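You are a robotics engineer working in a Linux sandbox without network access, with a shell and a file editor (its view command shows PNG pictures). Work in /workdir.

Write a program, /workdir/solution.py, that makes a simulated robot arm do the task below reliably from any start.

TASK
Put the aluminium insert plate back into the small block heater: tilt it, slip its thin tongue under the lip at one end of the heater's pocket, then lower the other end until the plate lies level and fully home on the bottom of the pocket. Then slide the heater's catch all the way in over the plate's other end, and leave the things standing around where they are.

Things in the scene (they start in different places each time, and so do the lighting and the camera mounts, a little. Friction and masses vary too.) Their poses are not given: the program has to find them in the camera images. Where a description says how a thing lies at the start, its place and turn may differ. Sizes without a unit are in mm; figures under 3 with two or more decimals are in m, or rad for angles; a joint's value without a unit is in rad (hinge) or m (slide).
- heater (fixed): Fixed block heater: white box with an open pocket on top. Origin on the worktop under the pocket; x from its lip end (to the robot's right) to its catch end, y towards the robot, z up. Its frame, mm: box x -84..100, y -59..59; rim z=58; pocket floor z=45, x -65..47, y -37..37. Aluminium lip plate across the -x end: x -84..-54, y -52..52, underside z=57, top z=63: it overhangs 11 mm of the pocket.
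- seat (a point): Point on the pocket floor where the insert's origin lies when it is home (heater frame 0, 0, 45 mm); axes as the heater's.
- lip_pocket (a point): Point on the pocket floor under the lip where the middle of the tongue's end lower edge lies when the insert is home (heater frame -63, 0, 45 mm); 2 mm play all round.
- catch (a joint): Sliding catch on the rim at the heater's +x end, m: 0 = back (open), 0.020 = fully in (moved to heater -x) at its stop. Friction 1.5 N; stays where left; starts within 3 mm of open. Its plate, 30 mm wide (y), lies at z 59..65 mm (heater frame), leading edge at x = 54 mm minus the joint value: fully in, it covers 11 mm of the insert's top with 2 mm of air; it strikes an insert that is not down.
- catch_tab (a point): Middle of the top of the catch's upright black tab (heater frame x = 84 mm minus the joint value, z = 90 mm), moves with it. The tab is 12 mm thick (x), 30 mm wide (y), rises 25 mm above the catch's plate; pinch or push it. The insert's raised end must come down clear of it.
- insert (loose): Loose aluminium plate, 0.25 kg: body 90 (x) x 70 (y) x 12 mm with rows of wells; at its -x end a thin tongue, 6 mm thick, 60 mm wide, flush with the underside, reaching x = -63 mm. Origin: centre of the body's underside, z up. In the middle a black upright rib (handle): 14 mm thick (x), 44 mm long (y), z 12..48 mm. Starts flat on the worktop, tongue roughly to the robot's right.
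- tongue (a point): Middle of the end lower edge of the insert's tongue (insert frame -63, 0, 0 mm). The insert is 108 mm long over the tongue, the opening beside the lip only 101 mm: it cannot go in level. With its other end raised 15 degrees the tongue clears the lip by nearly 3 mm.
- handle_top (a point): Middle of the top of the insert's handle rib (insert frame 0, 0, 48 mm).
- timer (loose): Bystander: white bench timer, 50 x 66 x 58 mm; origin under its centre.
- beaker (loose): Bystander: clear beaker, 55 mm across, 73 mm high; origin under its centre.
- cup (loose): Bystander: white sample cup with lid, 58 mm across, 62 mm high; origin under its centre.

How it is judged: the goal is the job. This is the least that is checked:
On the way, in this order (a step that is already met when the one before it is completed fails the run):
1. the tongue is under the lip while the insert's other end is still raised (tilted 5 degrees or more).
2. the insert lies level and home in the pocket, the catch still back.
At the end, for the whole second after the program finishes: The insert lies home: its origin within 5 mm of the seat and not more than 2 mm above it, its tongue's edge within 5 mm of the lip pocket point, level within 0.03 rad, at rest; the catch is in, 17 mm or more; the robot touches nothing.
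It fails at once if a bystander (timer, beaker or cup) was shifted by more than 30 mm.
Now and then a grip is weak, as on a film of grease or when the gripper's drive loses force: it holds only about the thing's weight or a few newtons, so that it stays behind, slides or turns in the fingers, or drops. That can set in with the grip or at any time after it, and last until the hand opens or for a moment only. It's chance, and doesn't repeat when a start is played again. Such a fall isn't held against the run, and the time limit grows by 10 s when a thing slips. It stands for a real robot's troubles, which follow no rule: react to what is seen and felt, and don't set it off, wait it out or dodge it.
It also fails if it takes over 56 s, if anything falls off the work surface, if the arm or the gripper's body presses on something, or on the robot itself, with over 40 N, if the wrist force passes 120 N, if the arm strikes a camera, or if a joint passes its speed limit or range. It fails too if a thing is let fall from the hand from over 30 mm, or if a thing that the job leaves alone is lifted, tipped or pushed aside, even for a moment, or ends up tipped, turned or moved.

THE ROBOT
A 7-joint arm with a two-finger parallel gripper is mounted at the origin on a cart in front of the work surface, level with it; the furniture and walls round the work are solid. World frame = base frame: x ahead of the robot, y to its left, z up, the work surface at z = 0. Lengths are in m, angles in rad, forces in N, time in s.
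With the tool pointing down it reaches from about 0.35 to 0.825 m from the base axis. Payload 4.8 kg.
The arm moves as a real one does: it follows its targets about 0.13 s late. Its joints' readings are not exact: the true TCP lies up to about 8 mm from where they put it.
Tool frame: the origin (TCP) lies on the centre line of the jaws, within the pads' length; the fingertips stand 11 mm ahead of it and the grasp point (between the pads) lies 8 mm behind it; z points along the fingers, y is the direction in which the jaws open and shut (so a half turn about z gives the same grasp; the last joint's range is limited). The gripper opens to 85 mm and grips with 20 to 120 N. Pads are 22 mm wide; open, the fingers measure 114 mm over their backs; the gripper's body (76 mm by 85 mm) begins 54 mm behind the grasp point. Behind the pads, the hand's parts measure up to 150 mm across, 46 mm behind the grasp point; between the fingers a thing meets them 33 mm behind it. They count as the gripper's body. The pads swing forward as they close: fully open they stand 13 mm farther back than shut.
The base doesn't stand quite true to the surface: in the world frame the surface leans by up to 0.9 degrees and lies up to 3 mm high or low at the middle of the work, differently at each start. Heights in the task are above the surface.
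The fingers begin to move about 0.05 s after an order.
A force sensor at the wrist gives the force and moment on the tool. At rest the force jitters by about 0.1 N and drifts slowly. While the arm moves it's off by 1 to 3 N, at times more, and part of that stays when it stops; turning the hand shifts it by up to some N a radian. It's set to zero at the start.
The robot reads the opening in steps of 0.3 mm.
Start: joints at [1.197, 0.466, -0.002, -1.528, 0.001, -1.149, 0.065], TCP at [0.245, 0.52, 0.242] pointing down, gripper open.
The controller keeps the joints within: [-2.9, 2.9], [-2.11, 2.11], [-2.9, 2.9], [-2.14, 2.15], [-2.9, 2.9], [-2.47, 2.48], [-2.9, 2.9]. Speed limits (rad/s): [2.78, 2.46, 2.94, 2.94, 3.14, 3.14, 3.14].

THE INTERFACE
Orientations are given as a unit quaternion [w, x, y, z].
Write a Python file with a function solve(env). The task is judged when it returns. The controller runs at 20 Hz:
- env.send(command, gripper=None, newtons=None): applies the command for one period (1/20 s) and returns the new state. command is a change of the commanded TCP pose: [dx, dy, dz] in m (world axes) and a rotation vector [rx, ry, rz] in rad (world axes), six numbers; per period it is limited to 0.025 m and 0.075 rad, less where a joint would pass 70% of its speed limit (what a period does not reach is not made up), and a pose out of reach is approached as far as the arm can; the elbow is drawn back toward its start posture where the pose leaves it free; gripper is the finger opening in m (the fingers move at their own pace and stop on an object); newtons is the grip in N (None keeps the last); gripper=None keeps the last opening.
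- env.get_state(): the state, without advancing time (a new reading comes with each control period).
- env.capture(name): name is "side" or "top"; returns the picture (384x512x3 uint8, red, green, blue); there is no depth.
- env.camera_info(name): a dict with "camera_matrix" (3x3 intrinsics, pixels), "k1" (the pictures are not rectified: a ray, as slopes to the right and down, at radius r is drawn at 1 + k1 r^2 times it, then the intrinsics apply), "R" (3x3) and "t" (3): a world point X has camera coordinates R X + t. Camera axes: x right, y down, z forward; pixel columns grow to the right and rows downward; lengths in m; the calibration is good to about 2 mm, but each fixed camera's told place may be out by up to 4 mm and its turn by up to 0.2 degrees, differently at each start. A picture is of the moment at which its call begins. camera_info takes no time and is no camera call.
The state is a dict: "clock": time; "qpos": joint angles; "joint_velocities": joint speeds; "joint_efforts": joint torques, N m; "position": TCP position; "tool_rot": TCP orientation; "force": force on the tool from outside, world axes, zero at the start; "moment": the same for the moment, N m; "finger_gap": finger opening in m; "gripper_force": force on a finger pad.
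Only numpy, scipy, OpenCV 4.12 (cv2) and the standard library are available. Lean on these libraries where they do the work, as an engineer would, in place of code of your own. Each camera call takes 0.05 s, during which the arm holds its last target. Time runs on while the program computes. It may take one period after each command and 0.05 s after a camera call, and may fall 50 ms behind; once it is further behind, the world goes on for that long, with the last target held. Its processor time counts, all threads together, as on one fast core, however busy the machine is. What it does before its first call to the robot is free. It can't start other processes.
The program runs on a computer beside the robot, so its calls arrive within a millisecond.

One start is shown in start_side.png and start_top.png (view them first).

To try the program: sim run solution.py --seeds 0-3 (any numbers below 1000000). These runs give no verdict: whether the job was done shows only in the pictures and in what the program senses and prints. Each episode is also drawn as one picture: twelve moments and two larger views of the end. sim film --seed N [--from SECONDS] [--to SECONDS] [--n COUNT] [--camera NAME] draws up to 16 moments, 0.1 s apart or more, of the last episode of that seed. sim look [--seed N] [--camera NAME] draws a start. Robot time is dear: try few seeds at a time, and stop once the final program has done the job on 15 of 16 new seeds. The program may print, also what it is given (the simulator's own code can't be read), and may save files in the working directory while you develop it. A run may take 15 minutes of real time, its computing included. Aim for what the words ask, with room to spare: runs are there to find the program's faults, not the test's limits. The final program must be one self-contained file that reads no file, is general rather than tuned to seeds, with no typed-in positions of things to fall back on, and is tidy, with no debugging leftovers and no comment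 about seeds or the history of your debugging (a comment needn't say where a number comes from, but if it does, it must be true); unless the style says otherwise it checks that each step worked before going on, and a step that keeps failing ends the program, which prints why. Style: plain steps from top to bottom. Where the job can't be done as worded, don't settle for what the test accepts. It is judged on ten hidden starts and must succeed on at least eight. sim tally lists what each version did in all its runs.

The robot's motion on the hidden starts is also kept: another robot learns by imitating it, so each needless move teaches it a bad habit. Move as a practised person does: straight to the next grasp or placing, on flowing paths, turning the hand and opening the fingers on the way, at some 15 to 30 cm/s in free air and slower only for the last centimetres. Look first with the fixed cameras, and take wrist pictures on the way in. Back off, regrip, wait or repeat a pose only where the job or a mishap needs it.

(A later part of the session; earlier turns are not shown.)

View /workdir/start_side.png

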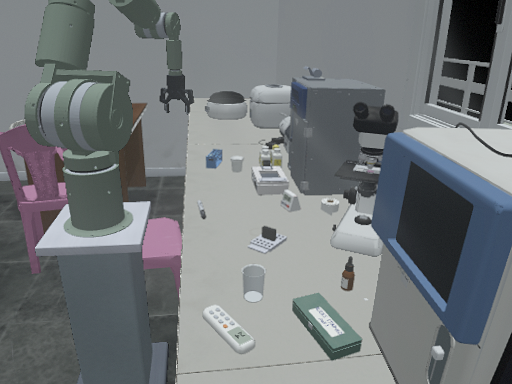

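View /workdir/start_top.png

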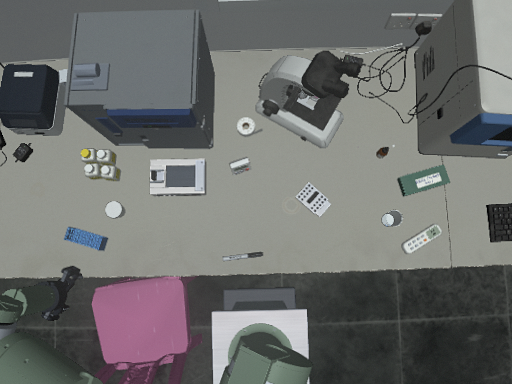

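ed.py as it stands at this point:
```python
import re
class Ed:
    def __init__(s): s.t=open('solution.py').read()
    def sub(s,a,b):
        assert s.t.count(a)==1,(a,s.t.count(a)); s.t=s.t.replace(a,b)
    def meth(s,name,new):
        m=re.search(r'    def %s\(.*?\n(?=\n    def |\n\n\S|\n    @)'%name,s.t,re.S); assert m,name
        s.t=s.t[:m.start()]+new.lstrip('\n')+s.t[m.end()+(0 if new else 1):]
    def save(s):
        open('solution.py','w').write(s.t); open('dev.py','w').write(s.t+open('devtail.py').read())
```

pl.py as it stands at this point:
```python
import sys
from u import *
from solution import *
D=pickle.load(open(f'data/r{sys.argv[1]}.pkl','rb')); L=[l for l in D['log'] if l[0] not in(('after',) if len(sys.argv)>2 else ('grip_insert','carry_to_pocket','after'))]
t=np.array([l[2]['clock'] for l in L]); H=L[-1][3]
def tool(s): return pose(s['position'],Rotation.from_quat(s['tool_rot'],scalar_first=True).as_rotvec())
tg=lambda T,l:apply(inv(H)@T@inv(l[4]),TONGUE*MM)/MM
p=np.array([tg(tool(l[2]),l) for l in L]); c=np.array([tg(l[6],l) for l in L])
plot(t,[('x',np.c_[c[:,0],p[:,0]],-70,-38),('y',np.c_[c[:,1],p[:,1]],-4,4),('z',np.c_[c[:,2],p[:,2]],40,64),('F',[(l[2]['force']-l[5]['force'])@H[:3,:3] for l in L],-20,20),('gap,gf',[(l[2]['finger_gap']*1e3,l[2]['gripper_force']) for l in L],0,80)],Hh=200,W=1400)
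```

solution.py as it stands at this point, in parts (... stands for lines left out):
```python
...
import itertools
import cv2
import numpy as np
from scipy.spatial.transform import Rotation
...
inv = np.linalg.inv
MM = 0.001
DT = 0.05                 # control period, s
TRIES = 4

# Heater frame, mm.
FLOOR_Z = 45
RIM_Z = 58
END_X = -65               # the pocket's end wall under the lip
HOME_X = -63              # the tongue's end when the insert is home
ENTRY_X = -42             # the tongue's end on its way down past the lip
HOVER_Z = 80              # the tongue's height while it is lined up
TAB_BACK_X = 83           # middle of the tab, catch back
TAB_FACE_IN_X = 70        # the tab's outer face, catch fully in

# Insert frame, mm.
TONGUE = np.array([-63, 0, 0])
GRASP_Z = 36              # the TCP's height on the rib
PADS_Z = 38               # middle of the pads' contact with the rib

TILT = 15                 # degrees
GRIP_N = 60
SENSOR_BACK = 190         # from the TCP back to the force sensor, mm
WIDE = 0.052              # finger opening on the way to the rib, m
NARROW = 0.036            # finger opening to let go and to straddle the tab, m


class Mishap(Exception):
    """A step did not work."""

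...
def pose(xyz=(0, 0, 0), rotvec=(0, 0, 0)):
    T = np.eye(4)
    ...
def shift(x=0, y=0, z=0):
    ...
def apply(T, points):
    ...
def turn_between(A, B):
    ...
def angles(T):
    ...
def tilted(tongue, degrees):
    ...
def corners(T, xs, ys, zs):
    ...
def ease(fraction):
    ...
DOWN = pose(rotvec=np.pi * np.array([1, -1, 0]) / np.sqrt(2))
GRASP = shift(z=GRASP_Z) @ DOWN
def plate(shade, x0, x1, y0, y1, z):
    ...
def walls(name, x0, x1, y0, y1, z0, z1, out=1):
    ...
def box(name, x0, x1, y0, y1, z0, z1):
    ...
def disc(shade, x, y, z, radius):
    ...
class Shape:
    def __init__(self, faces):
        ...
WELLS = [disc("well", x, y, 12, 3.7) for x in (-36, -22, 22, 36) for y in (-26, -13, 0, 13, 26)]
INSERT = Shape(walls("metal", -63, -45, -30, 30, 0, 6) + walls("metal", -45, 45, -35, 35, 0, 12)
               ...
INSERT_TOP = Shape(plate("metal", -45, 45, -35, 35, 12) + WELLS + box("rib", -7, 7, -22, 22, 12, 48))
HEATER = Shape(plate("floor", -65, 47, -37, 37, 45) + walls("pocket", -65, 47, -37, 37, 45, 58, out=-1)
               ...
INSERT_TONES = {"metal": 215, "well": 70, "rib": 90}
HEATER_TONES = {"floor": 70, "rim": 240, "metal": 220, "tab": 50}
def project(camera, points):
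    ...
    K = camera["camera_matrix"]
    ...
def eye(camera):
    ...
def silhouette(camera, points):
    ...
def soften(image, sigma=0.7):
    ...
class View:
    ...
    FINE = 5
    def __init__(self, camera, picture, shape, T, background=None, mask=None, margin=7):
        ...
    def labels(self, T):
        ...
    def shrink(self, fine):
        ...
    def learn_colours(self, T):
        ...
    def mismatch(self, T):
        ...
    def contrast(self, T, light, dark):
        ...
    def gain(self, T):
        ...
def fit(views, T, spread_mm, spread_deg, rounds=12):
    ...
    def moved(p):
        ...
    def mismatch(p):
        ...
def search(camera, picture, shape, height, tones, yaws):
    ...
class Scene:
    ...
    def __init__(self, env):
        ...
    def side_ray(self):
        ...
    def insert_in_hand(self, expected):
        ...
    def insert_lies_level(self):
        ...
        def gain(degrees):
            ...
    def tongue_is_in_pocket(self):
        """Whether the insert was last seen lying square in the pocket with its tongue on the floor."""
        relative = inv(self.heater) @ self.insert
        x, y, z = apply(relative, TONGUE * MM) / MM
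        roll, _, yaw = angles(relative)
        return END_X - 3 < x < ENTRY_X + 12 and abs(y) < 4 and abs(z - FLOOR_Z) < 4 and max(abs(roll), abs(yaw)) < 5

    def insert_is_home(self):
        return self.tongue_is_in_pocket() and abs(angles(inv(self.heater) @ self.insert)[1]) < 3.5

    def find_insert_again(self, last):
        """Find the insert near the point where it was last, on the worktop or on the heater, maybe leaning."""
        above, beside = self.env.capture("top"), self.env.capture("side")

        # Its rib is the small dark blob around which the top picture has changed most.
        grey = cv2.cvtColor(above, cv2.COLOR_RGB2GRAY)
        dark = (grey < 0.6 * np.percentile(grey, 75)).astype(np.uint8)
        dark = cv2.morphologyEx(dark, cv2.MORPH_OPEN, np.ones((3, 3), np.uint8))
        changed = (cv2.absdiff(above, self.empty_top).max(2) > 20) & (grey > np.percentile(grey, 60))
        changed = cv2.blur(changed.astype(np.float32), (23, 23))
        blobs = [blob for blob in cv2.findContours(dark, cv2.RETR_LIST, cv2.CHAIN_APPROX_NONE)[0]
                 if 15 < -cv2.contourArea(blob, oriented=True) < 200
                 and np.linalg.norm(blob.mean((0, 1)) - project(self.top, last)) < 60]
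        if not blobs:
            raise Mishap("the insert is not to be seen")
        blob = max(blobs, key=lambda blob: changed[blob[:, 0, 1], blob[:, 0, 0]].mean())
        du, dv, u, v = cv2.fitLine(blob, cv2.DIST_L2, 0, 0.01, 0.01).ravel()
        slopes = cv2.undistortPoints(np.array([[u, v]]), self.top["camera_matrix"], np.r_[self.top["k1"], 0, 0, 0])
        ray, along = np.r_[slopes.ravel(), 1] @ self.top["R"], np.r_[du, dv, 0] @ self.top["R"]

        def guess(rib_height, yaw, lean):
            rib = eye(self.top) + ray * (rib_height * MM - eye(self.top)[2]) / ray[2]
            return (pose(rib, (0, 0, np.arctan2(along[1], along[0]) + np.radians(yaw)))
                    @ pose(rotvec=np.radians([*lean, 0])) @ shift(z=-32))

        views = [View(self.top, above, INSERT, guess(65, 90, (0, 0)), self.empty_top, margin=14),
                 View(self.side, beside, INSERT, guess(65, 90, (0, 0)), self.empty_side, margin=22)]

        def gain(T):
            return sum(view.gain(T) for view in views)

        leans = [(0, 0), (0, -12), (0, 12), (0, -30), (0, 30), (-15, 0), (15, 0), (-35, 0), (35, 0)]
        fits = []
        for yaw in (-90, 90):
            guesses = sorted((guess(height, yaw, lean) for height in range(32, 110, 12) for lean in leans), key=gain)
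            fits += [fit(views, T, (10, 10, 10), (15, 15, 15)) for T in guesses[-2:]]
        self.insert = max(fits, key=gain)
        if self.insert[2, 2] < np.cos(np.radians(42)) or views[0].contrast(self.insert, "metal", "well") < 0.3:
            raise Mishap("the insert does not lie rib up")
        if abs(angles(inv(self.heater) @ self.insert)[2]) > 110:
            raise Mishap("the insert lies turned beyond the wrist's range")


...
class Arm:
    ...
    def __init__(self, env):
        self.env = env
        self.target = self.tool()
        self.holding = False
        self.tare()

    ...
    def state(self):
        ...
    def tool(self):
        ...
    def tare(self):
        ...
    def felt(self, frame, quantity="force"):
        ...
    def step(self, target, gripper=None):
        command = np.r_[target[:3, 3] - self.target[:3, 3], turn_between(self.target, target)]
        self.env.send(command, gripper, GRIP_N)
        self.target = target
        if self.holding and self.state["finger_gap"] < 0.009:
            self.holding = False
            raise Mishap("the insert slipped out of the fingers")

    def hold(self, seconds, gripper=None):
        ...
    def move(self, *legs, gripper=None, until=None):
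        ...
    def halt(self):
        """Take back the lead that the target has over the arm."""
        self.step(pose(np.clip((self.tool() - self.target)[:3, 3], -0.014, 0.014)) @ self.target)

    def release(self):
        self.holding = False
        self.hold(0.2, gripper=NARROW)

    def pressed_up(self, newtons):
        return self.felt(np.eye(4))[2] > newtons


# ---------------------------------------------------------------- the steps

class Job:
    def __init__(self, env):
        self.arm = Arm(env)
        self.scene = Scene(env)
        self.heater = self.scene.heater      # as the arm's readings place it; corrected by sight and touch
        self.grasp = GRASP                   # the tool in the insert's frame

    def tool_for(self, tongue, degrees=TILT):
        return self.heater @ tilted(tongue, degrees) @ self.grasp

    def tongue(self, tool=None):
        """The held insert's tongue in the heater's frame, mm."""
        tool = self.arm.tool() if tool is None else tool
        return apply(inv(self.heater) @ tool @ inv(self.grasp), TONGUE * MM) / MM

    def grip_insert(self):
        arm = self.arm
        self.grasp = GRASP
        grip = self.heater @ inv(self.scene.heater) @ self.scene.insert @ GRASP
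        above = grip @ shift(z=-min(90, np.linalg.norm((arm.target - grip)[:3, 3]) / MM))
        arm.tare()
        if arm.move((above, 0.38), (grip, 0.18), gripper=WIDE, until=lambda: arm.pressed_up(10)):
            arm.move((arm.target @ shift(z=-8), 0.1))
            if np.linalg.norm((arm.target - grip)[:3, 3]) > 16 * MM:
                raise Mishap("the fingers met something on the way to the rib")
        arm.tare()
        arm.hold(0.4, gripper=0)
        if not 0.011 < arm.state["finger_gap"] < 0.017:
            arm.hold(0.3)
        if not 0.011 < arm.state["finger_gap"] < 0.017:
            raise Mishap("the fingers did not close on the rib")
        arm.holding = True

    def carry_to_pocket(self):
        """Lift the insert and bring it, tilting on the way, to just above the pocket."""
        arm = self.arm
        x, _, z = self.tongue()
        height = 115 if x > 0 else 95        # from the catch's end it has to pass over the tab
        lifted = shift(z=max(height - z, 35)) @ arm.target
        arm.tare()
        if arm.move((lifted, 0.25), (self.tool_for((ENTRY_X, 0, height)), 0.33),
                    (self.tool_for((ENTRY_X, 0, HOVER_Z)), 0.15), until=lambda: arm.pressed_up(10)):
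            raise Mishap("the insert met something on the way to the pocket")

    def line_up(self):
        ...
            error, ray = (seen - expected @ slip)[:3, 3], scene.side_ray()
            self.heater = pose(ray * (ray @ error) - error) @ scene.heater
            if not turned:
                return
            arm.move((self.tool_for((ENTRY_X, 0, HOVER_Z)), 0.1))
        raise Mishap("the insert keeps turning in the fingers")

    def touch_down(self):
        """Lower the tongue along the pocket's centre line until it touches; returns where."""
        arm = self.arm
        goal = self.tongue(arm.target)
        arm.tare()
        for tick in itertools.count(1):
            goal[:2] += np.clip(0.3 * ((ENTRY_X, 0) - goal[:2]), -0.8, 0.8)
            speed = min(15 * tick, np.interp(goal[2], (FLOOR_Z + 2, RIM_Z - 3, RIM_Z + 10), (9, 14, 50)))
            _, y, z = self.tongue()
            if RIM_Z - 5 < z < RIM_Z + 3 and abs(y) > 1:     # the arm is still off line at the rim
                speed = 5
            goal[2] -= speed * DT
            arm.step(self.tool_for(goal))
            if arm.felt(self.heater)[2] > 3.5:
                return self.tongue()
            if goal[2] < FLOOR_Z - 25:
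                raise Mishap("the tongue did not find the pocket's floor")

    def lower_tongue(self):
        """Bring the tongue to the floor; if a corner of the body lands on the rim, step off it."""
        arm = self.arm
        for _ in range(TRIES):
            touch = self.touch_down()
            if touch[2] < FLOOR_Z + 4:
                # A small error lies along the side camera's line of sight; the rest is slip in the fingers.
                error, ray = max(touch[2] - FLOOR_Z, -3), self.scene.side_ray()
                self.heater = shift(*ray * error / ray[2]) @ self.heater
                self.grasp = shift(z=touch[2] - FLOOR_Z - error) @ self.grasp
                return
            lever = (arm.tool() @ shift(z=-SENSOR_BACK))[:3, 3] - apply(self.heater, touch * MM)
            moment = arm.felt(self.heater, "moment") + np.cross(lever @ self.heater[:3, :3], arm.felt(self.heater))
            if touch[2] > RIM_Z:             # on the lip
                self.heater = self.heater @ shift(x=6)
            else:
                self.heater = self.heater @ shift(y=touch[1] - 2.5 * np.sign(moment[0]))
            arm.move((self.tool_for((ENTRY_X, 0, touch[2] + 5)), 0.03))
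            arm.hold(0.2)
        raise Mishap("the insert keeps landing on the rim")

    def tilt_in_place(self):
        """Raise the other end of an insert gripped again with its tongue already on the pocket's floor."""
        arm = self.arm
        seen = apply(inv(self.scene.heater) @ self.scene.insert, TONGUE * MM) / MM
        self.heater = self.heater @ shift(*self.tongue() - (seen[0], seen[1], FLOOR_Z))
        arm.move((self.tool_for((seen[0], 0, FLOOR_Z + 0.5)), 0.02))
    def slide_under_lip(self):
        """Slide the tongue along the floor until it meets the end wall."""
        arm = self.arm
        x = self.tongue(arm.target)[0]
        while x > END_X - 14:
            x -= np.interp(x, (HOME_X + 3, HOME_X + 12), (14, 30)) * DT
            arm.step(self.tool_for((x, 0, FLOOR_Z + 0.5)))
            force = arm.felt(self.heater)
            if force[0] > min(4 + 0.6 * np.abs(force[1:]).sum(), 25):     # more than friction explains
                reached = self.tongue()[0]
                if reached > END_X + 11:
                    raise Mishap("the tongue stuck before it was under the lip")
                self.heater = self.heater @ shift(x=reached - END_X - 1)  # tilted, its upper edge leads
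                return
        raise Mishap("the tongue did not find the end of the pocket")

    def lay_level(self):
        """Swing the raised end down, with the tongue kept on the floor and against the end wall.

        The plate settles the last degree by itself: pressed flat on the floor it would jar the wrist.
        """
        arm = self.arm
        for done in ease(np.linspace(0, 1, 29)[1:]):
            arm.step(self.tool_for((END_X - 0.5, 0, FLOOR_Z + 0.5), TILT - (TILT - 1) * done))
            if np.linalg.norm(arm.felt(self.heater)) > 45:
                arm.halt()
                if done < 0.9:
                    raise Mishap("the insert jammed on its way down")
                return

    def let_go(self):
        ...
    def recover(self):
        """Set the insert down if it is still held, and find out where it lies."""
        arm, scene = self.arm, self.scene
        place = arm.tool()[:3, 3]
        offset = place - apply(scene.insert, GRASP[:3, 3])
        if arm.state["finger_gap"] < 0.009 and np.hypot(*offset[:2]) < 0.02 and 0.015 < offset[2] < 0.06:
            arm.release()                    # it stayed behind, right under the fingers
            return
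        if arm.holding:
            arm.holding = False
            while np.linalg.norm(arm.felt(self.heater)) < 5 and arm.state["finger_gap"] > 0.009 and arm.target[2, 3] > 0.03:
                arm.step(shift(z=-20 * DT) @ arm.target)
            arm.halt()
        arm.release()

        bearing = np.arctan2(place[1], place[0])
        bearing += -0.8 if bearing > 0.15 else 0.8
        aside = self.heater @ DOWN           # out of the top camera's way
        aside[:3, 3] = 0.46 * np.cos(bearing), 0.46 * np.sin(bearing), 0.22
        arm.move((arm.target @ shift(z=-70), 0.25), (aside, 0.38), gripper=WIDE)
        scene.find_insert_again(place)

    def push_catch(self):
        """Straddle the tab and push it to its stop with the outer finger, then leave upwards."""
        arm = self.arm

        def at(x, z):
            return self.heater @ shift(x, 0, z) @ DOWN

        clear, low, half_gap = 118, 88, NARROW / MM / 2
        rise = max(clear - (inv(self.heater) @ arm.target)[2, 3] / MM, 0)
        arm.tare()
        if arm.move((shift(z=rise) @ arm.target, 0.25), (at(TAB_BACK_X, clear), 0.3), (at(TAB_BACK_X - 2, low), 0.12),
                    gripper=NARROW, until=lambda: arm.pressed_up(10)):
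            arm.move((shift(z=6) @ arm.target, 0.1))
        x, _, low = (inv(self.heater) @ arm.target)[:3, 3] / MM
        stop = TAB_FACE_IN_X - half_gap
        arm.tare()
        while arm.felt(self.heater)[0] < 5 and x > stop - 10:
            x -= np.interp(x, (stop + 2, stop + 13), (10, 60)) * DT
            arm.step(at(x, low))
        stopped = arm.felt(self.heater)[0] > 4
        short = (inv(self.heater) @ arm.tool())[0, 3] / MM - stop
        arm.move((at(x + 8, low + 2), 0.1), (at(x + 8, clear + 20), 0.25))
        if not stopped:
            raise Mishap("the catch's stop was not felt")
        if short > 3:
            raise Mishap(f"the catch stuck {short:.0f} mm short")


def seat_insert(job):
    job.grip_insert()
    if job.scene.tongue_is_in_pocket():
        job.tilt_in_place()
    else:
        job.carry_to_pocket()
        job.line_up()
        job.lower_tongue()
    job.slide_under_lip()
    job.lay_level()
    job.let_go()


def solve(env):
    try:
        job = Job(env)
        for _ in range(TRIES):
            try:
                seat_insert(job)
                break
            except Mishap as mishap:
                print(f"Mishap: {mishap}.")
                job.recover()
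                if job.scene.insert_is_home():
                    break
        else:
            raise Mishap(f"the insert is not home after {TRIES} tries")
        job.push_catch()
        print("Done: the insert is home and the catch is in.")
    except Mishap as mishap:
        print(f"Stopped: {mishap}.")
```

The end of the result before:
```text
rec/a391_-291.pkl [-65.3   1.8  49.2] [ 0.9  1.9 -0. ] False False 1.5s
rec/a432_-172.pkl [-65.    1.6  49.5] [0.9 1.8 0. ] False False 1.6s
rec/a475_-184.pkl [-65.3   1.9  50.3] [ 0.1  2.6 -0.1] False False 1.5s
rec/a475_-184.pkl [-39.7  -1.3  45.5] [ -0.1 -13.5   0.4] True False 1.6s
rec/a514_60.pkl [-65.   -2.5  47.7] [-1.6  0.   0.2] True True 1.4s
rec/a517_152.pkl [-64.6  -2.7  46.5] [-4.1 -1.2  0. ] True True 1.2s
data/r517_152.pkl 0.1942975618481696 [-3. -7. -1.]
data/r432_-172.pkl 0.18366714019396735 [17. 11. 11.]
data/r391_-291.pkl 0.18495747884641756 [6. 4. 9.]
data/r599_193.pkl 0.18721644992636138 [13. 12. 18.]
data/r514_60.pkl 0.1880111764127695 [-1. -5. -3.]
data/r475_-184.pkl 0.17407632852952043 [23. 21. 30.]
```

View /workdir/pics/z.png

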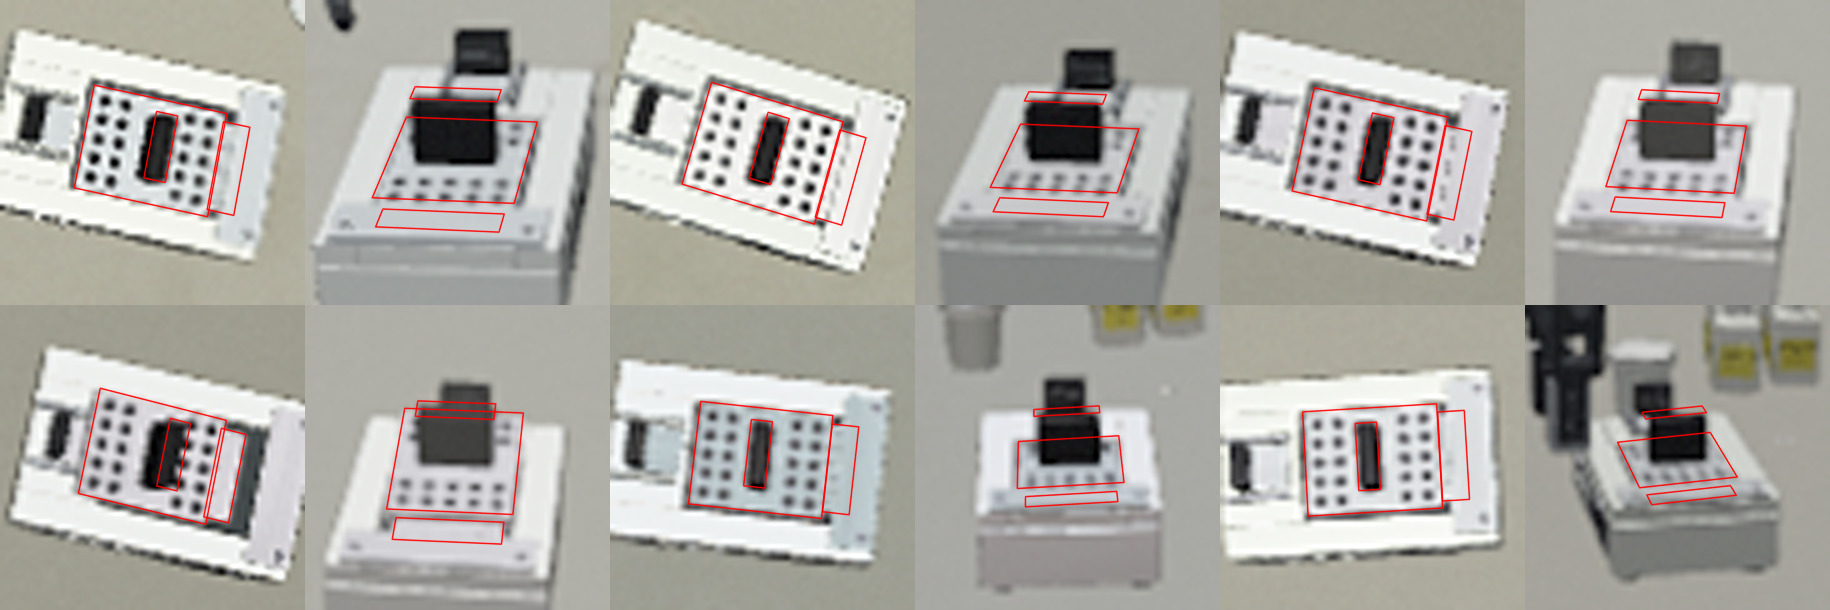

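```bash
cd /workdir; python3 - <<'E'
from ed import *
e=Ed()
e.sub("SENSOR_BACK = 190","SENSOR_BACK = 186")
e.sub('''        self.insert = max(fits, key=gain)
''','''        self.insert = max(fits, key=gain)
        x, y, z = apply(inv(self.heater) @ self.insert, TONGUE * MM) / MM
        if END_X - 5 < x < 0 and abs(y) < 8 and z < RIM_Z - 3:     # the heater hides its tongue and sides
            for view in views:
                view.shape = INSERT_TOP
            self.insert = fit(views, self.insert, (5, 5, 5), (5, 5, 5))
''')
e.sub('''        x, y, z = apply(relative, TONGUE * MM) / MM
        roll, _, yaw = angles(relative)
        return END_X - 3 < x < ENTRY_X + 12 and abs(y) < 4 and abs(z - FLOOR_Z) < 4 and max(abs(roll), abs(yaw)) < 5
''','''        x, y, z = apply(relative, TONGUE * MM) / MM
        return END_X - 5 < x < ENTRY_X + 12 and abs(y) < 5 and z < FLOOR_Z + 6.5 and abs(angles(relative)[2]) < 8
''')
e.sub("abs(angles(inv(self.heater) @ self.insert)[1]) < 3.5","(inv(self.heater) @ self.insert)[2, 3] < (FLOOR_Z + 4) * MM")
e.meth('touch_down','''
    def touch_down(self):
        """Lower the tongue along the pocket's centre line until it touches; returns where."""
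        arm = self.arm
        goal = self.tongue(arm.target)
        for tick in itertools.count(1):
            goal[:2] += np.clip(0.3 * ((ENTRY_X, 0) - goal[:2]), -0.8, 0.8)
            speed = min(15 * tick, np.interp(goal[2], (FLOOR_Z + 2, RIM_Z - 3, RIM_Z + 10), (9, 14, 50)))
            _, y, z = self.tongue()
            if RIM_Z - 5 < z < RIM_Z + 3 and abs(y) > 1:     # the arm is still off line at the rim
                speed = 6
            goal[2] -= speed * DT
            arm.step(self.tool_for(goal))
            push = arm.felt(self.heater)
            if push[2] > (8 if z > RIM_Z else 3.5 + 0.3 * abs(push[1])):
                return self.tongue()
            if z > RIM_Z and push[2] < 3:
                arm.tare(0.25)
            if goal[2] < FLOOR_Z - 25:
                raise Mishap("the tongue did not find the pocket's floor")

    def slide_off_rim(self):
        """A corner of the body rests on the rim: move away from that side until it comes free."""
        arm = self.arm
        x, start, z = self.tongue()
        lever = apply(inv(self.heater) @ arm.tool(), (0, 0, -SENSOR_BACK * MM)) - self.tongue() * MM
        moment = arm.felt(self.heater, "moment") + np.cross(lever, arm.felt(self.heater))
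        away = -np.sign(moment[0])
        for distance in np.arange(1, 14, 8 * DT):
            arm.step(self.tool_for((x, start + away * distance, z - 0.5)))
            _, sideways, up = arm.felt(self.heater)
            y = self.tongue()[1]
            if -away * sideways > 4 + 0.4 * up:              # the opposite wall
                self.heater = self.heater @ shift(y=y - away * (PLAY + 0.5))
                return True
            if up < 1.5 and away * (y - start) > 0.5:
                self.heater = self.heater @ shift(y=y + away * PLAY / 2)
                return False
        raise Mishap("the insert does not come off the rim")
''')
e.meth('lower_tongue','''
    def lower_tongue(self):
        """Bring the tongue down to the pocket's floor."""
        self.arm.tare()
        for _ in range(TRIES):
            z = self.touch_down()[2]
            if z > RIM_Z + 2:
                raise Mishap("the tongue came down outside the pocket")
            if z < FLOOR_Z + 4:
                break
            if self.slide_off_rim():
                z = self.touch_down()[2]
                break
        else:
            raise Mishap("the insert keeps landing on the rim")

        # A small error in height lies along the side camera's line of sight; the rest is slip in the fingers.
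        error, ray = np.clip(z - FLOOR_Z, -3, 3), self.scene.side_ray()
        self.heater = shift(*ray * error / ray[2]) @ self.heater
        self.grasp = shift(z=z - FLOOR_Z - error) @ self.grasp
''')
e.sub('''move away from that side until it comes free."""''','''move away from that side until it comes free.

        Returns whether the opposite wall was felt, which proves that the body is between the walls.
        """''')
e.sub('''    def grip_insert(self):''','''    def step_on_floor(self, x, degrees):
        """Command the tongue to a place on the floor, giving way to the floor and the side walls."""
        _, y, z = np.clip(SOFTNESS * self.arm.felt(self.heater), -4, 4)
        self.arm.step(self.tool_for((x, y, FLOOR_Z + z), degrees))

    def grip_insert(self):''')
e.sub("GRIP_N = 60\n","GRIP_N = 60\nSOFTNESS = 0.25           # how far the tongue gives way in the pocket, mm per N\n")
e.sub("ENTRY_X = -42 ","PLAY = 2                  # between the insert and each side wall\nENTRY_X = -42 ")
e.sub("arm.step(self.tool_for((x, 0, FLOOR_Z + 0.5)))","self.step_on_floor(x, TILT)")
e.sub("min(4 + 0.6 * np.abs(force[1:]).sum(), 25)","min(3.5 + 0.35 * np.abs(force[1:]).sum(), 20)")
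e.sub("arm.step(self.tool_for((END_X - 0.5, 0, FLOOR_Z + 0.5), TILT - (TILT - 1) * done))","self.step_on_floor(END_X, TILT - (TILT - 1) * done)")
e.sub("arm.felt(self.heater)) > 45","arm.felt(self.heater)) > 50")
e.meth('tare','''
    def tare(self, share=1.0):
        """Move the zero of force and moment this share of the way to the present reading."""
        self.zero = {name: zero + share * (self.state[name] - zero) for name, zero in self.zero.items()}
''')
e.sub('''        self.holding = False
        self.tare()
''','''        self.holding = False
        self.zero = {"force": np.zeros(3), "moment": np.zeros(3)}
''')
e.meth('pressed_up','''
    def blocked(self):
        """Whether something pushes the tool up or holds it down."""
        return abs(self.felt(np.eye(4))[2]) > 12
''')
e.t=e.t.replace("until=lambda: arm.pressed_up(10)","until=arm.blocked")
e.sub('''        arm.tare()
        arm.hold(0.4, gripper=0)''','''        arm.hold(0.4, gripper=0)''')
e.sub('''@ arm.target
        arm.tare()
        if arm.move((lifted''','''@ arm.target
        if arm.move((lifted''')
e.save()
E
OMP_NUM_THREADS=1 python3 rec.py 'rec/*'; sim run dev.py --seeds 3-6; python3 pl.py 517_152; mv pics/p.png pics/p2.png; python3 pl.py 475_-184
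```

View /workdir/pics/p.png

View /workdir/pics/p2.png

```text
rec/a391_-291.pkl [-65.2   1.9  48.1] [ 1.  1. -0.] True True 1.7s
rec/a432_-172.pkl [-64.8   1.7  48.2] [1.1 0.8 0.1] True True 1.5s
rec/a475_-184.pkl [-65.4   2.   49.5] [ 0.5  2.1 -0.1] True True 1.5s
rec/a475_-184.pkl [-40.2  -1.4  45.1] [ -0.3 -12.8   0.4] True False 1.8s
rec/a514_60.pkl [-64.8  -2.4  46.2] [-1.3 -1.   0.3] True True 1.6s
rec/a517_152.pkl [-64.6  -2.8  45.4] [-4.  -1.5  0.1] True True 1.4s
seed 3: ran (17.53 s, 0.23 s of it while the program computed)
  peaks (forces smoothed over 0.04 s; joint_speed as a share of its limit): {'wrist_N': 20.32, 'joint_speed': 0.3}
  printed:
    grip_insert      t=4.2 tongue [-366.7  106.3    0.1] dH [0. 0. 0.] Fmax 5 grip 0
    carry_to_pocket  t=6.2 tongue [-42.   -0.6  87.3] dH [0. 0. 0.] Fmax 6 grip 59
    line_up          t=6.4 tongue [-41.9  -0.4  79. ] dH [ 0.3 -1.3  1.4] Fmax 4 grip 59
    touch_down       t=8.3 tongue [-41.   -0.3  44.4] dH [ 0.3 -1.3  1.4] Fmax 8 grip 59
    slide_under_lip  t=9.7 tongue [-64.   -1.4  44.6] dH [ 2.2 -1.6  0.8] Fmax 24 grip 60
    lay_level        t=11.1 tongue [-64.1   0.1  45.6] dH [ 2.2 -1.6  0.8] Fmax 23 grip 59
    let_go           t=11.4 tongue [-64.6  -0.7  46.5] dH [ 2.2 -1.6  0.8] Fmax 3 grip 0
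    push_catch       t=14.0 tongue [-9.8  2.9 90.9] dH [ 2.2 -1.6  0.8] Fmax 22 grip 0
    Done: the insert is home and the catch is in.
    END 517_152 insert [-1.3 -0.3] yaw 0.7 catch 21.8 ray [ 9.2 -1.9 -3.4]
seed 4: ran (17.07 s, 0.23 s of it while the program computed)
  peaks (forces smoothed over 0.04 s; joint_speed as a share of its limit): {'wrist_N': 16.07, 'joint_speed': 0.3}
  printed:
    grip_insert      t=2.9 tongue [408.   83.   -0.1] dH [0. 0. 0.] Fmax 5 grip 0
    carry_to_pocket  t=5.7 tongue [-42.5  -4.1  91.9] dH [0. 0. 0.] Fmax 8 grip 61
    line_up          t=5.9 tongue [-40.2   2.6  77.6] dH [ 0.  -1.2 -0.2] Fmax 5 grip 61
    touch_down       t=7.6 tongue [-41.5  -0.3  46. ] dH [ 0.  -1.2 -0.2] Fmax 8 grip 61
    slide_under_lip  t=8.8 tongue [-64.   -0.   46.1] dH [-1.4 -1.4  0.8] Fmax 19 grip 60
    lay_level        t=10.2 tongue [-64.5  -1.4  47.8] dH [-1.4 -1.4  0.8] Fmax 20 grip 60
    let_go           t=10.5 tongue [-64.9  -0.1  46. ] dH [-1.4 -1.4  0.8] Fmax 6 grip 0
    push_catch       t=13.3 tongue [-5.5  4.3 91.6] dH [-1.4 -1.4  0.8] Fmax 19 grip 0
    Done: the insert is home and the catch is in.
    END 475_-184 insert [-0.4 -2.2] yaw 0.1 catch 19.1 ray [ 8.8  0.9 -4.6]
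seed 5: ran (16.32 s, 0.17 s of it while the program computed)
  peaks (forces smoothed over 0.04 s; joint_speed as a share of its limit): {'wrist_N': 22.16, 'joint_speed': 0.3}
  printed:
    grip_insert      t=4.0 tongue [-164.8  -99.9   -0.2] dH [0. 0. 0.] Fmax 7 grip 0
    carry_to_pocket  t=5.3 tongue [-44.3  -4.3  95.4] dH [0. 0. 0.] Fmax 8 grip 63
    line_up          t=5.5 tongue [-43.1  -2.6  83.1] dH [0.2 1.2 0.5] Fmax 5 grip 63
    touch_down       t=7.3 tongue [-41.2  -0.3  45. ] dH [0.2 1.2 0.5] Fmax 8 grip 63
    slide_under_lip  t=8.8 tongue [-64.   -1.   44.4] dH [-1.1  1.2  0.5] Fmax 24 grip 64
    lay_level        t=10.2 tongue [-64.4   1.4  45.3] dH [-1.1  1.2  0.5] Fmax 26 grip 63
    let_go           t=10.5 tongue [-64.9  -0.3  46.3] dH [-1.1  1.2  0.5] Fmax 4 grip 0
    push_catch       t=13.2 tongue [-10.3   4.   89.7] dH [-1.1  1.2  0.5] Fmax 20 grip 0
    Done: the insert is home and the catch is in.
    END 514_60 insert [-1.3 -0.5] yaw 0.5 catch 21.9 ray [ 9.4 -0.  -3.5]
seed 6: ran (16.26 s, 0.21 s of it while the program computed)
  peaks (forces smoothed over 0.04 s; joint_speed as a share of its limit): {'wrist_N': 18.63, 'joint_speed': 0.35}
  printed:
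    grip_insert      t=2.9 tongue [296.8  -7.7  -0.5] dH [0. 0. 0.] Fmax 7 grip 0
    carry_to_pocket  t=5.2 tongue [-43.   -4.1  91.3] dH [0. 0. 0.] Fmax 8 grip 59
    line_up          t=5.3 tongue [-39.8   0.6  77.9] dH [-0.2  1.1 -0.7] Fmax 5 grip 59
    touch_down       t=7.3 tongue [-41.6  -0.3  44.5] dH [-0.2  1.1 -0.7] Fmax 4 grip 59
    slide_under_lip  t=8.4 tongue [-64.    1.   45.5] dH [ 1.8  1.  -1.2] Fmax 17 grip 59
    lay_level        t=9.8 tongue [-64.8  -1.4  47.7] dH [ 1.8  1.  -1.2] Fmax 21 grip 59
    let_go           t=10.1 tongue [-64.9  -0.1  45.8] dH [ 1.8  1.  -1.2] Fmax 6 grip 0
    push_catch       t=12.8 tongue [-2.9 -0.9 93.3] dH [ 1.8  1.  -1.2] Fmax 10 grip 0
    Done: the insert is home and the catch is in.
    END 489_-123 insert [-0.3 -1.4] yaw 0.9 catch 20.2 ray [ 9.  -0.8 -4.2]
seed 3 drawn, picture: /workdir/pics/film_29_3.png
seed 4 drawn, picture: /workdir/pics/film_29_4.png
seed 5 drawn, picture: /workdir/pics/film_29_5.png
seed 6 drawn, picture: /workdir/pics/film_29_6.png
4 run
```

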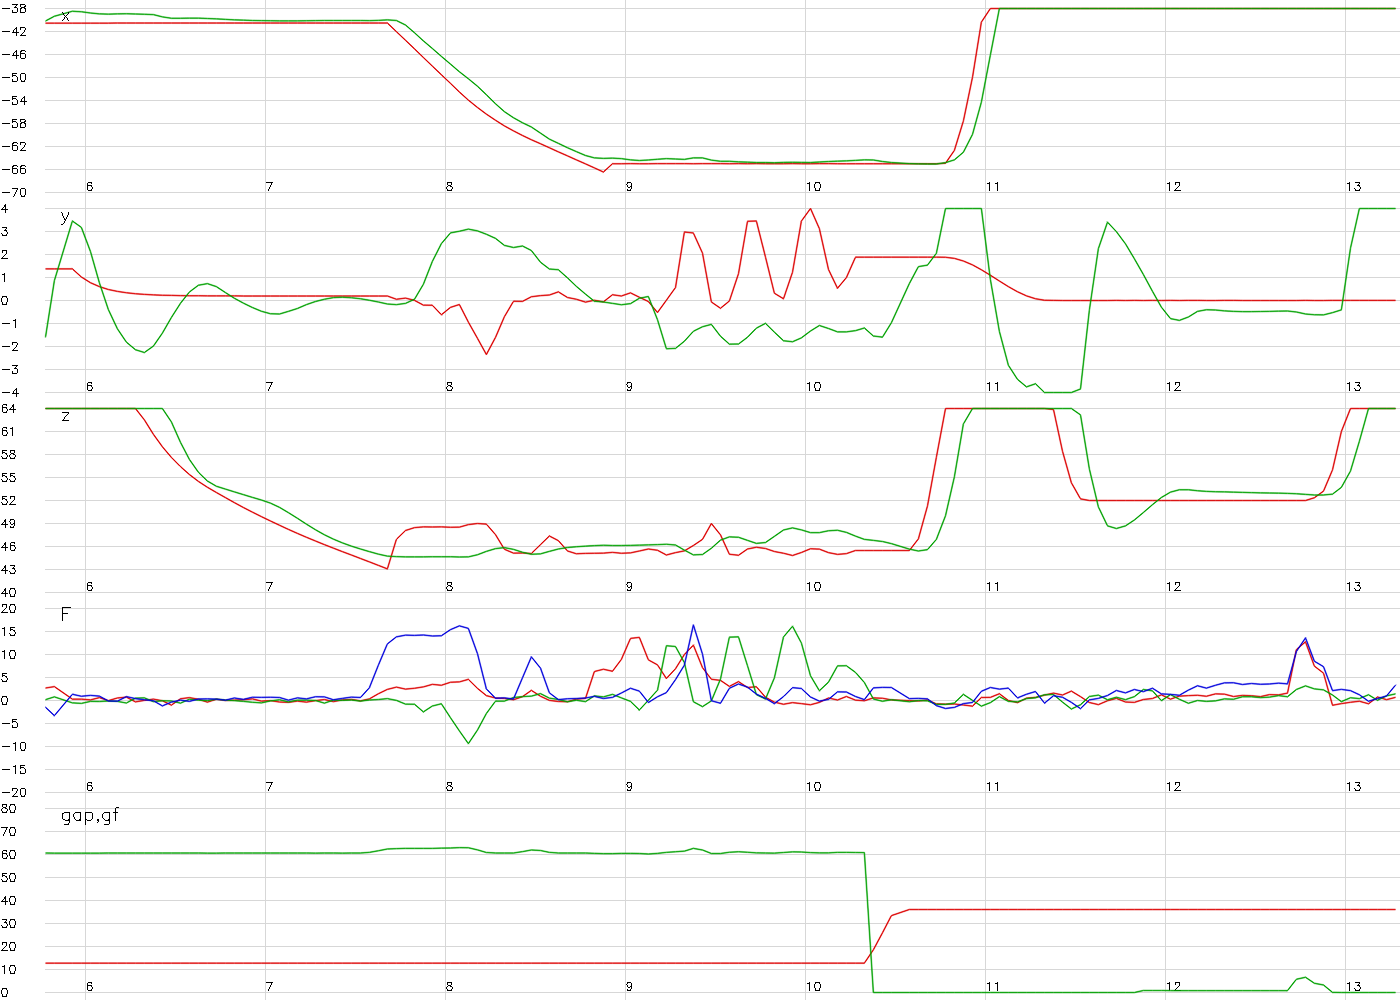

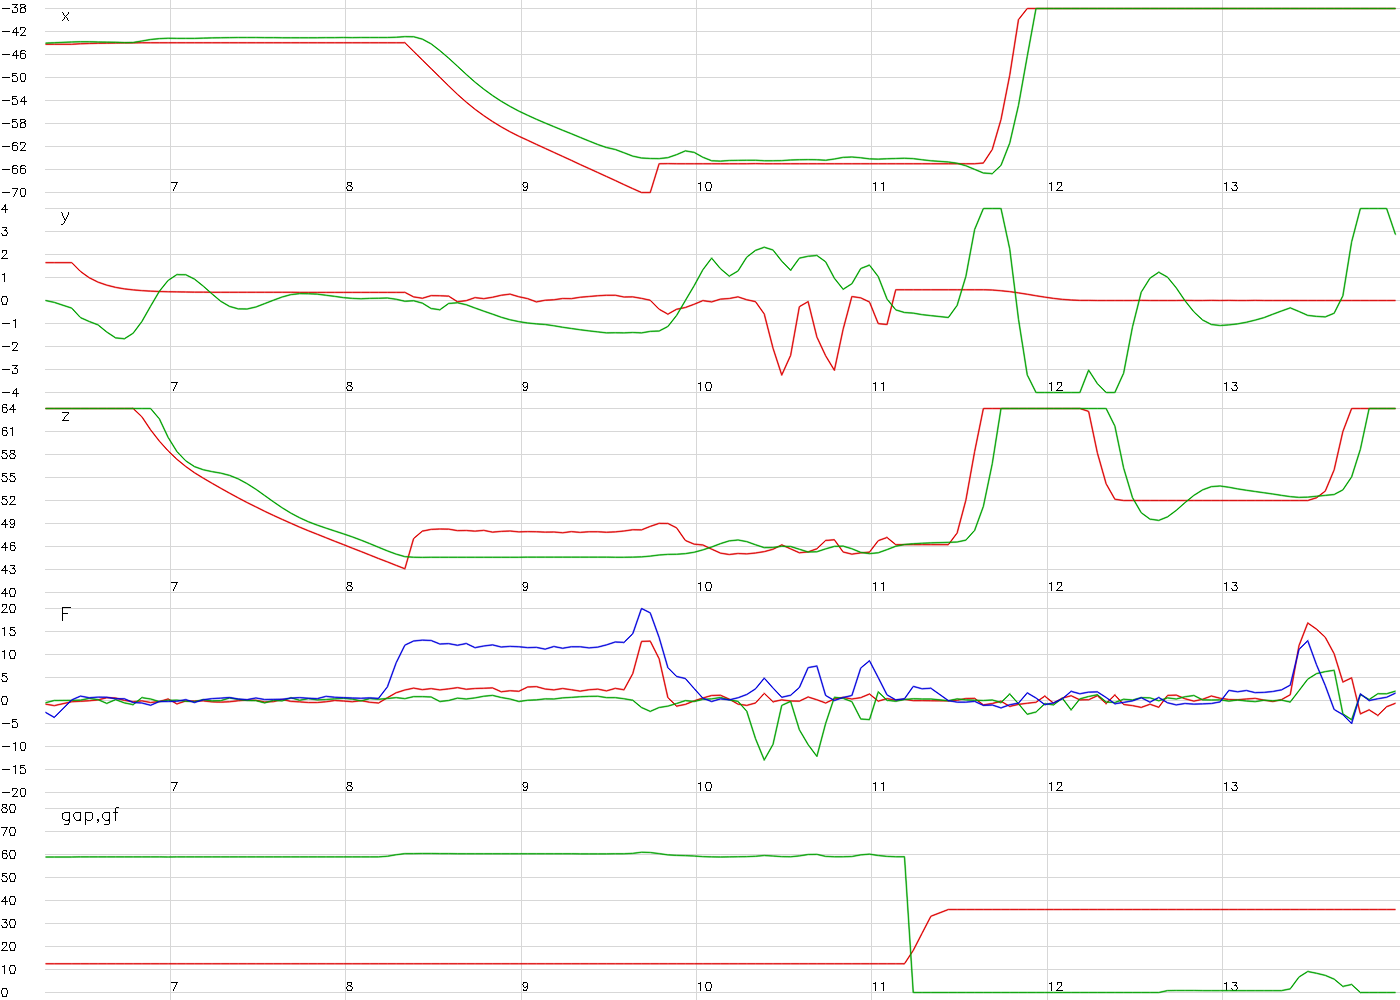

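```bash
cd /workdir; python3 - <<'E'
from ed import *
e=Ed()
e.sub('''        _, y, z = np.clip(SOFTNESS * self.arm.felt(self.heater), -4, 4)
        self.arm.step(self.tool_for((x, y, FLOOR_Z + z), degrees))''','''        self.give += 0.15 * (np.clip(SOFTNESS * self.arm.felt(self.heater)[1:], -5, 5) - self.give)
        self.arm.step(self.tool_for((x, self.give[0], FLOOR_Z + self.give[1]), degrees))''')
e.sub('''# the tool in the insert's frame
''','''# the tool in the insert's frame
        self.give = np.zeros(2)              # how far the tongue has given way in y and z, mm
''')
e.sub('''        x = self.tongue(arm.target)[0]
''','''        x = self.tongue(arm.target)[0]
        self.give = np.clip(SOFTNESS * arm.felt(self.heater)[1:], -3, 3)
''')
e.meth('insert_is_home','''
    def insert_is_home(self):
        relative = inv(self.heater) @ self.insert
        return self.tongue_is_in_pocket() and abs(relative[0, 3]) < 4 * MM and abs(angles(relative)[1]) < 4
''')
e.meth('push_catch','''
    def push_catch(self):
        """Straddle the tab and push it to its stop with the outer finger, then leave upwards."""
        arm = self.arm
        stop = TAB_FACE_IN_X - NARROW / MM / 2

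        def at(x, z):
            return self.heater @ shift(x, 0, z) @ DOWN

        def where(tool):
            return (inv(self.heater) @ tool)[:3, 3] / MM

        risen = shift(z=max(CLEAR_Z - where(arm.target)[2], 0)) @ arm.target
        arm.tare()
        if arm.move((risen, 0.25), (at(TAB_BACK_X, CLEAR_Z), 0.33), (at(TAB_BACK_X - 3, PUSH_Z), 0.1),
                    gripper=NARROW, until=arm.blocked):
            arm.move((shift(z=6) @ arm.target, 0.1))
            arm.hold(0.2)
        arm.tare(0.5)

        x, _, z = where(arm.target)
        short, stopped = np.inf, False
        while not stopped and x > stop - 12:
            x -= np.interp(x, (stop + 2, stop + 13), (10, 60)) * DT
            arm.step(at(x, z))
            short = where(arm.tool())[0] - stop
            stopped = arm.felt(self.heater)[0] > (6 if short < 2 else 15)
        arm.move((at(stop + short + 6, z + 2), 0.1), (at(stop + short + 6, CLEAR_Z + 20), 0.25))
        if not stopped:
            raise Mishap("the catch's stop was not felt")
        if short > 3:
            raise Mishap(f"the catch stuck {short:.0f} mm short")
''')
e.sub('''catch fully in
''','''catch fully in
CLEAR_Z = 118             # the TCP's height with the fingertips clear of rib and tab
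PUSH_Z = 88               # the TCP's height while the tab is pushed
''')
e.save()
E
cat > summ.py <<'E'
import sys,re
t=open(sys.argv[1]).read()
for b in re.split(r'(?m)^(?=seed \d+:)',t)[1:]:
    L=[l for l in b.splitlines() if 'drawn' not in l]
    if 'Mishap' in b or 'Done' not in b or b.count('touch_down')>1 or re.search(r'(carry|line_up|touch|slide|lay).*grip [0-4]?\d$',b,re.M) or float(re.search(r"wrist_N': ([\d.]+)",b)[1])>35: print('\n'.join(L))
    else: print(L[0][:22],L[1][L[1].index('{'):],[re.search(r'dH \[.*?\]',l)[0] for l in L if 'line_up' in l or 'let_go' in l],[l[20:55] for l in L if 'push_c' in l],[l.strip()[:55] for l in L if 'END' in l])
E
sim run dev.py --seeds 7-16 > log; python3 summ.py log
```

```text
seed 7: ran (17.06 s,  {'wrist_N': 14.34, 'joint_speed': 0.33} ['dH [ 0.6 -1.8  1.8]', 'dH [-1.9 -1.8  2. ]'] [' t=13.2 tongue [-10.3   0.9  91.3] '] ['END 488_242 insert [-1.7  0.2] yaw 0.1 catch 20.0 ray [']
seed 8: ran (16.82 s,  {'wrist_N': 32.63, 'joint_speed': 0.33} ['dH [0.4 0.4 0.6]', 'dH [ 4.  -0.6 -0.9]'] [' t=13.0 tongue [-3.5  0.5 92.4] dH '] ['END 515_-201 insert [-2.2 -2.4] yaw -0.1 catch 18.8 ray']
seed 9: ran (18.5 s, 0 {'wrist_N': 24.02, 'joint_speed': 0.31} ['dH [-0.   1.6 -1. ]', 'dH [-1.8  2.1 -0.3]'] [' t=14.7 tongue [-4.9  2.  92.5] dH '] ['END 430_219 insert [-1.8  1.1] yaw 0.2 catch 21.2 ray [']
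seed 10: ran (17.78 s, {'wrist_N': 32.58, 'joint_speed': 0.32} ['dH [-1.5 -3.9 -3.1]', 'dH [ 0.3 -3.8 -3.8]'] [' t=13.5 tongue [-5.5 -1.5 95.2] dH '] ['END 462_-318 insert [-0.8 -1.1] yaw 0.9 catch 18.8 ray ']
seed 11: ran (17.19 s, {'wrist_N': 24.07, 'joint_speed': 0.31} ['dH [0.6 1.3 1.2]', 'dH [1.  1.3 1.9]'] [' t=13.0 tongue [-4.9 -1.3 96.5] dH '] ['END 562_-263 insert [-2.2 -2. ] yaw -0.4 catch 19.0 ray']
seed 12: ran (17.88 s, {'wrist_N': 28.49, 'joint_speed': 0.28} ['dH [-1.4  0.4 -3.7]', 'dH [-3.6  0.4 -3.8]'] [' t=14.1 tongue [-11.5   2.2  90.4] '] ['END 561_202 insert [-1.8  1.4] yaw -0.0 catch 21.6 ray ']
seed 13: ran (17.43 s, {'wrist_N': 23.16, 'joint_speed': 0.31} ['dH [-0.2  1.  -0.1]', 'dH [-5.5  0.3  2. ]'] [' t=13.5 tongue [-11.4   1.2  90.2] '] ['END 407_267 insert [-1.6  1.2] yaw 0.1 catch 20.0 ray [']
seed 14: ran (20.55 s, {'wrist_N': 25.21, 'joint_speed': 0.3} ['dH [-2.2 -0.4 -5.7]', 'dH [-4.6  0.3 -5. ]'] [' t=16.4 tongue [-13.3   2.2  90.7] '] ['END 576_307 insert [-0.3 -0.1] yaw 1.0 catch 22.4 ray [']
seed 15: ran (17.31 s, {'wrist_N': 24.71, 'joint_speed': 0.32} ['dH [-2.6 -0.3 -5.5]', 'dH [-1.9 -0.2 -6.2]'] [' t=13.3 tongue [-7.   1.4 94.8] dH '] ['END 594_-210 insert [-0.6 -0.6] yaw 0.3 catch 19.7 ray ']
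seed 16: ran (16.89 s, {'wrist_N': 17.42, 'joint_speed': 0.3} ['dH [ 0.1  2.6 -0.2]', 'dH [ 4.5  2.5 -1.5]'] [' t=13.8 tongue [-6.8  1.1 94.1] dH '] ['END 532_28 insert [-1.3  1.1] yaw 0.3 catch 20.6 ray [ ']
```

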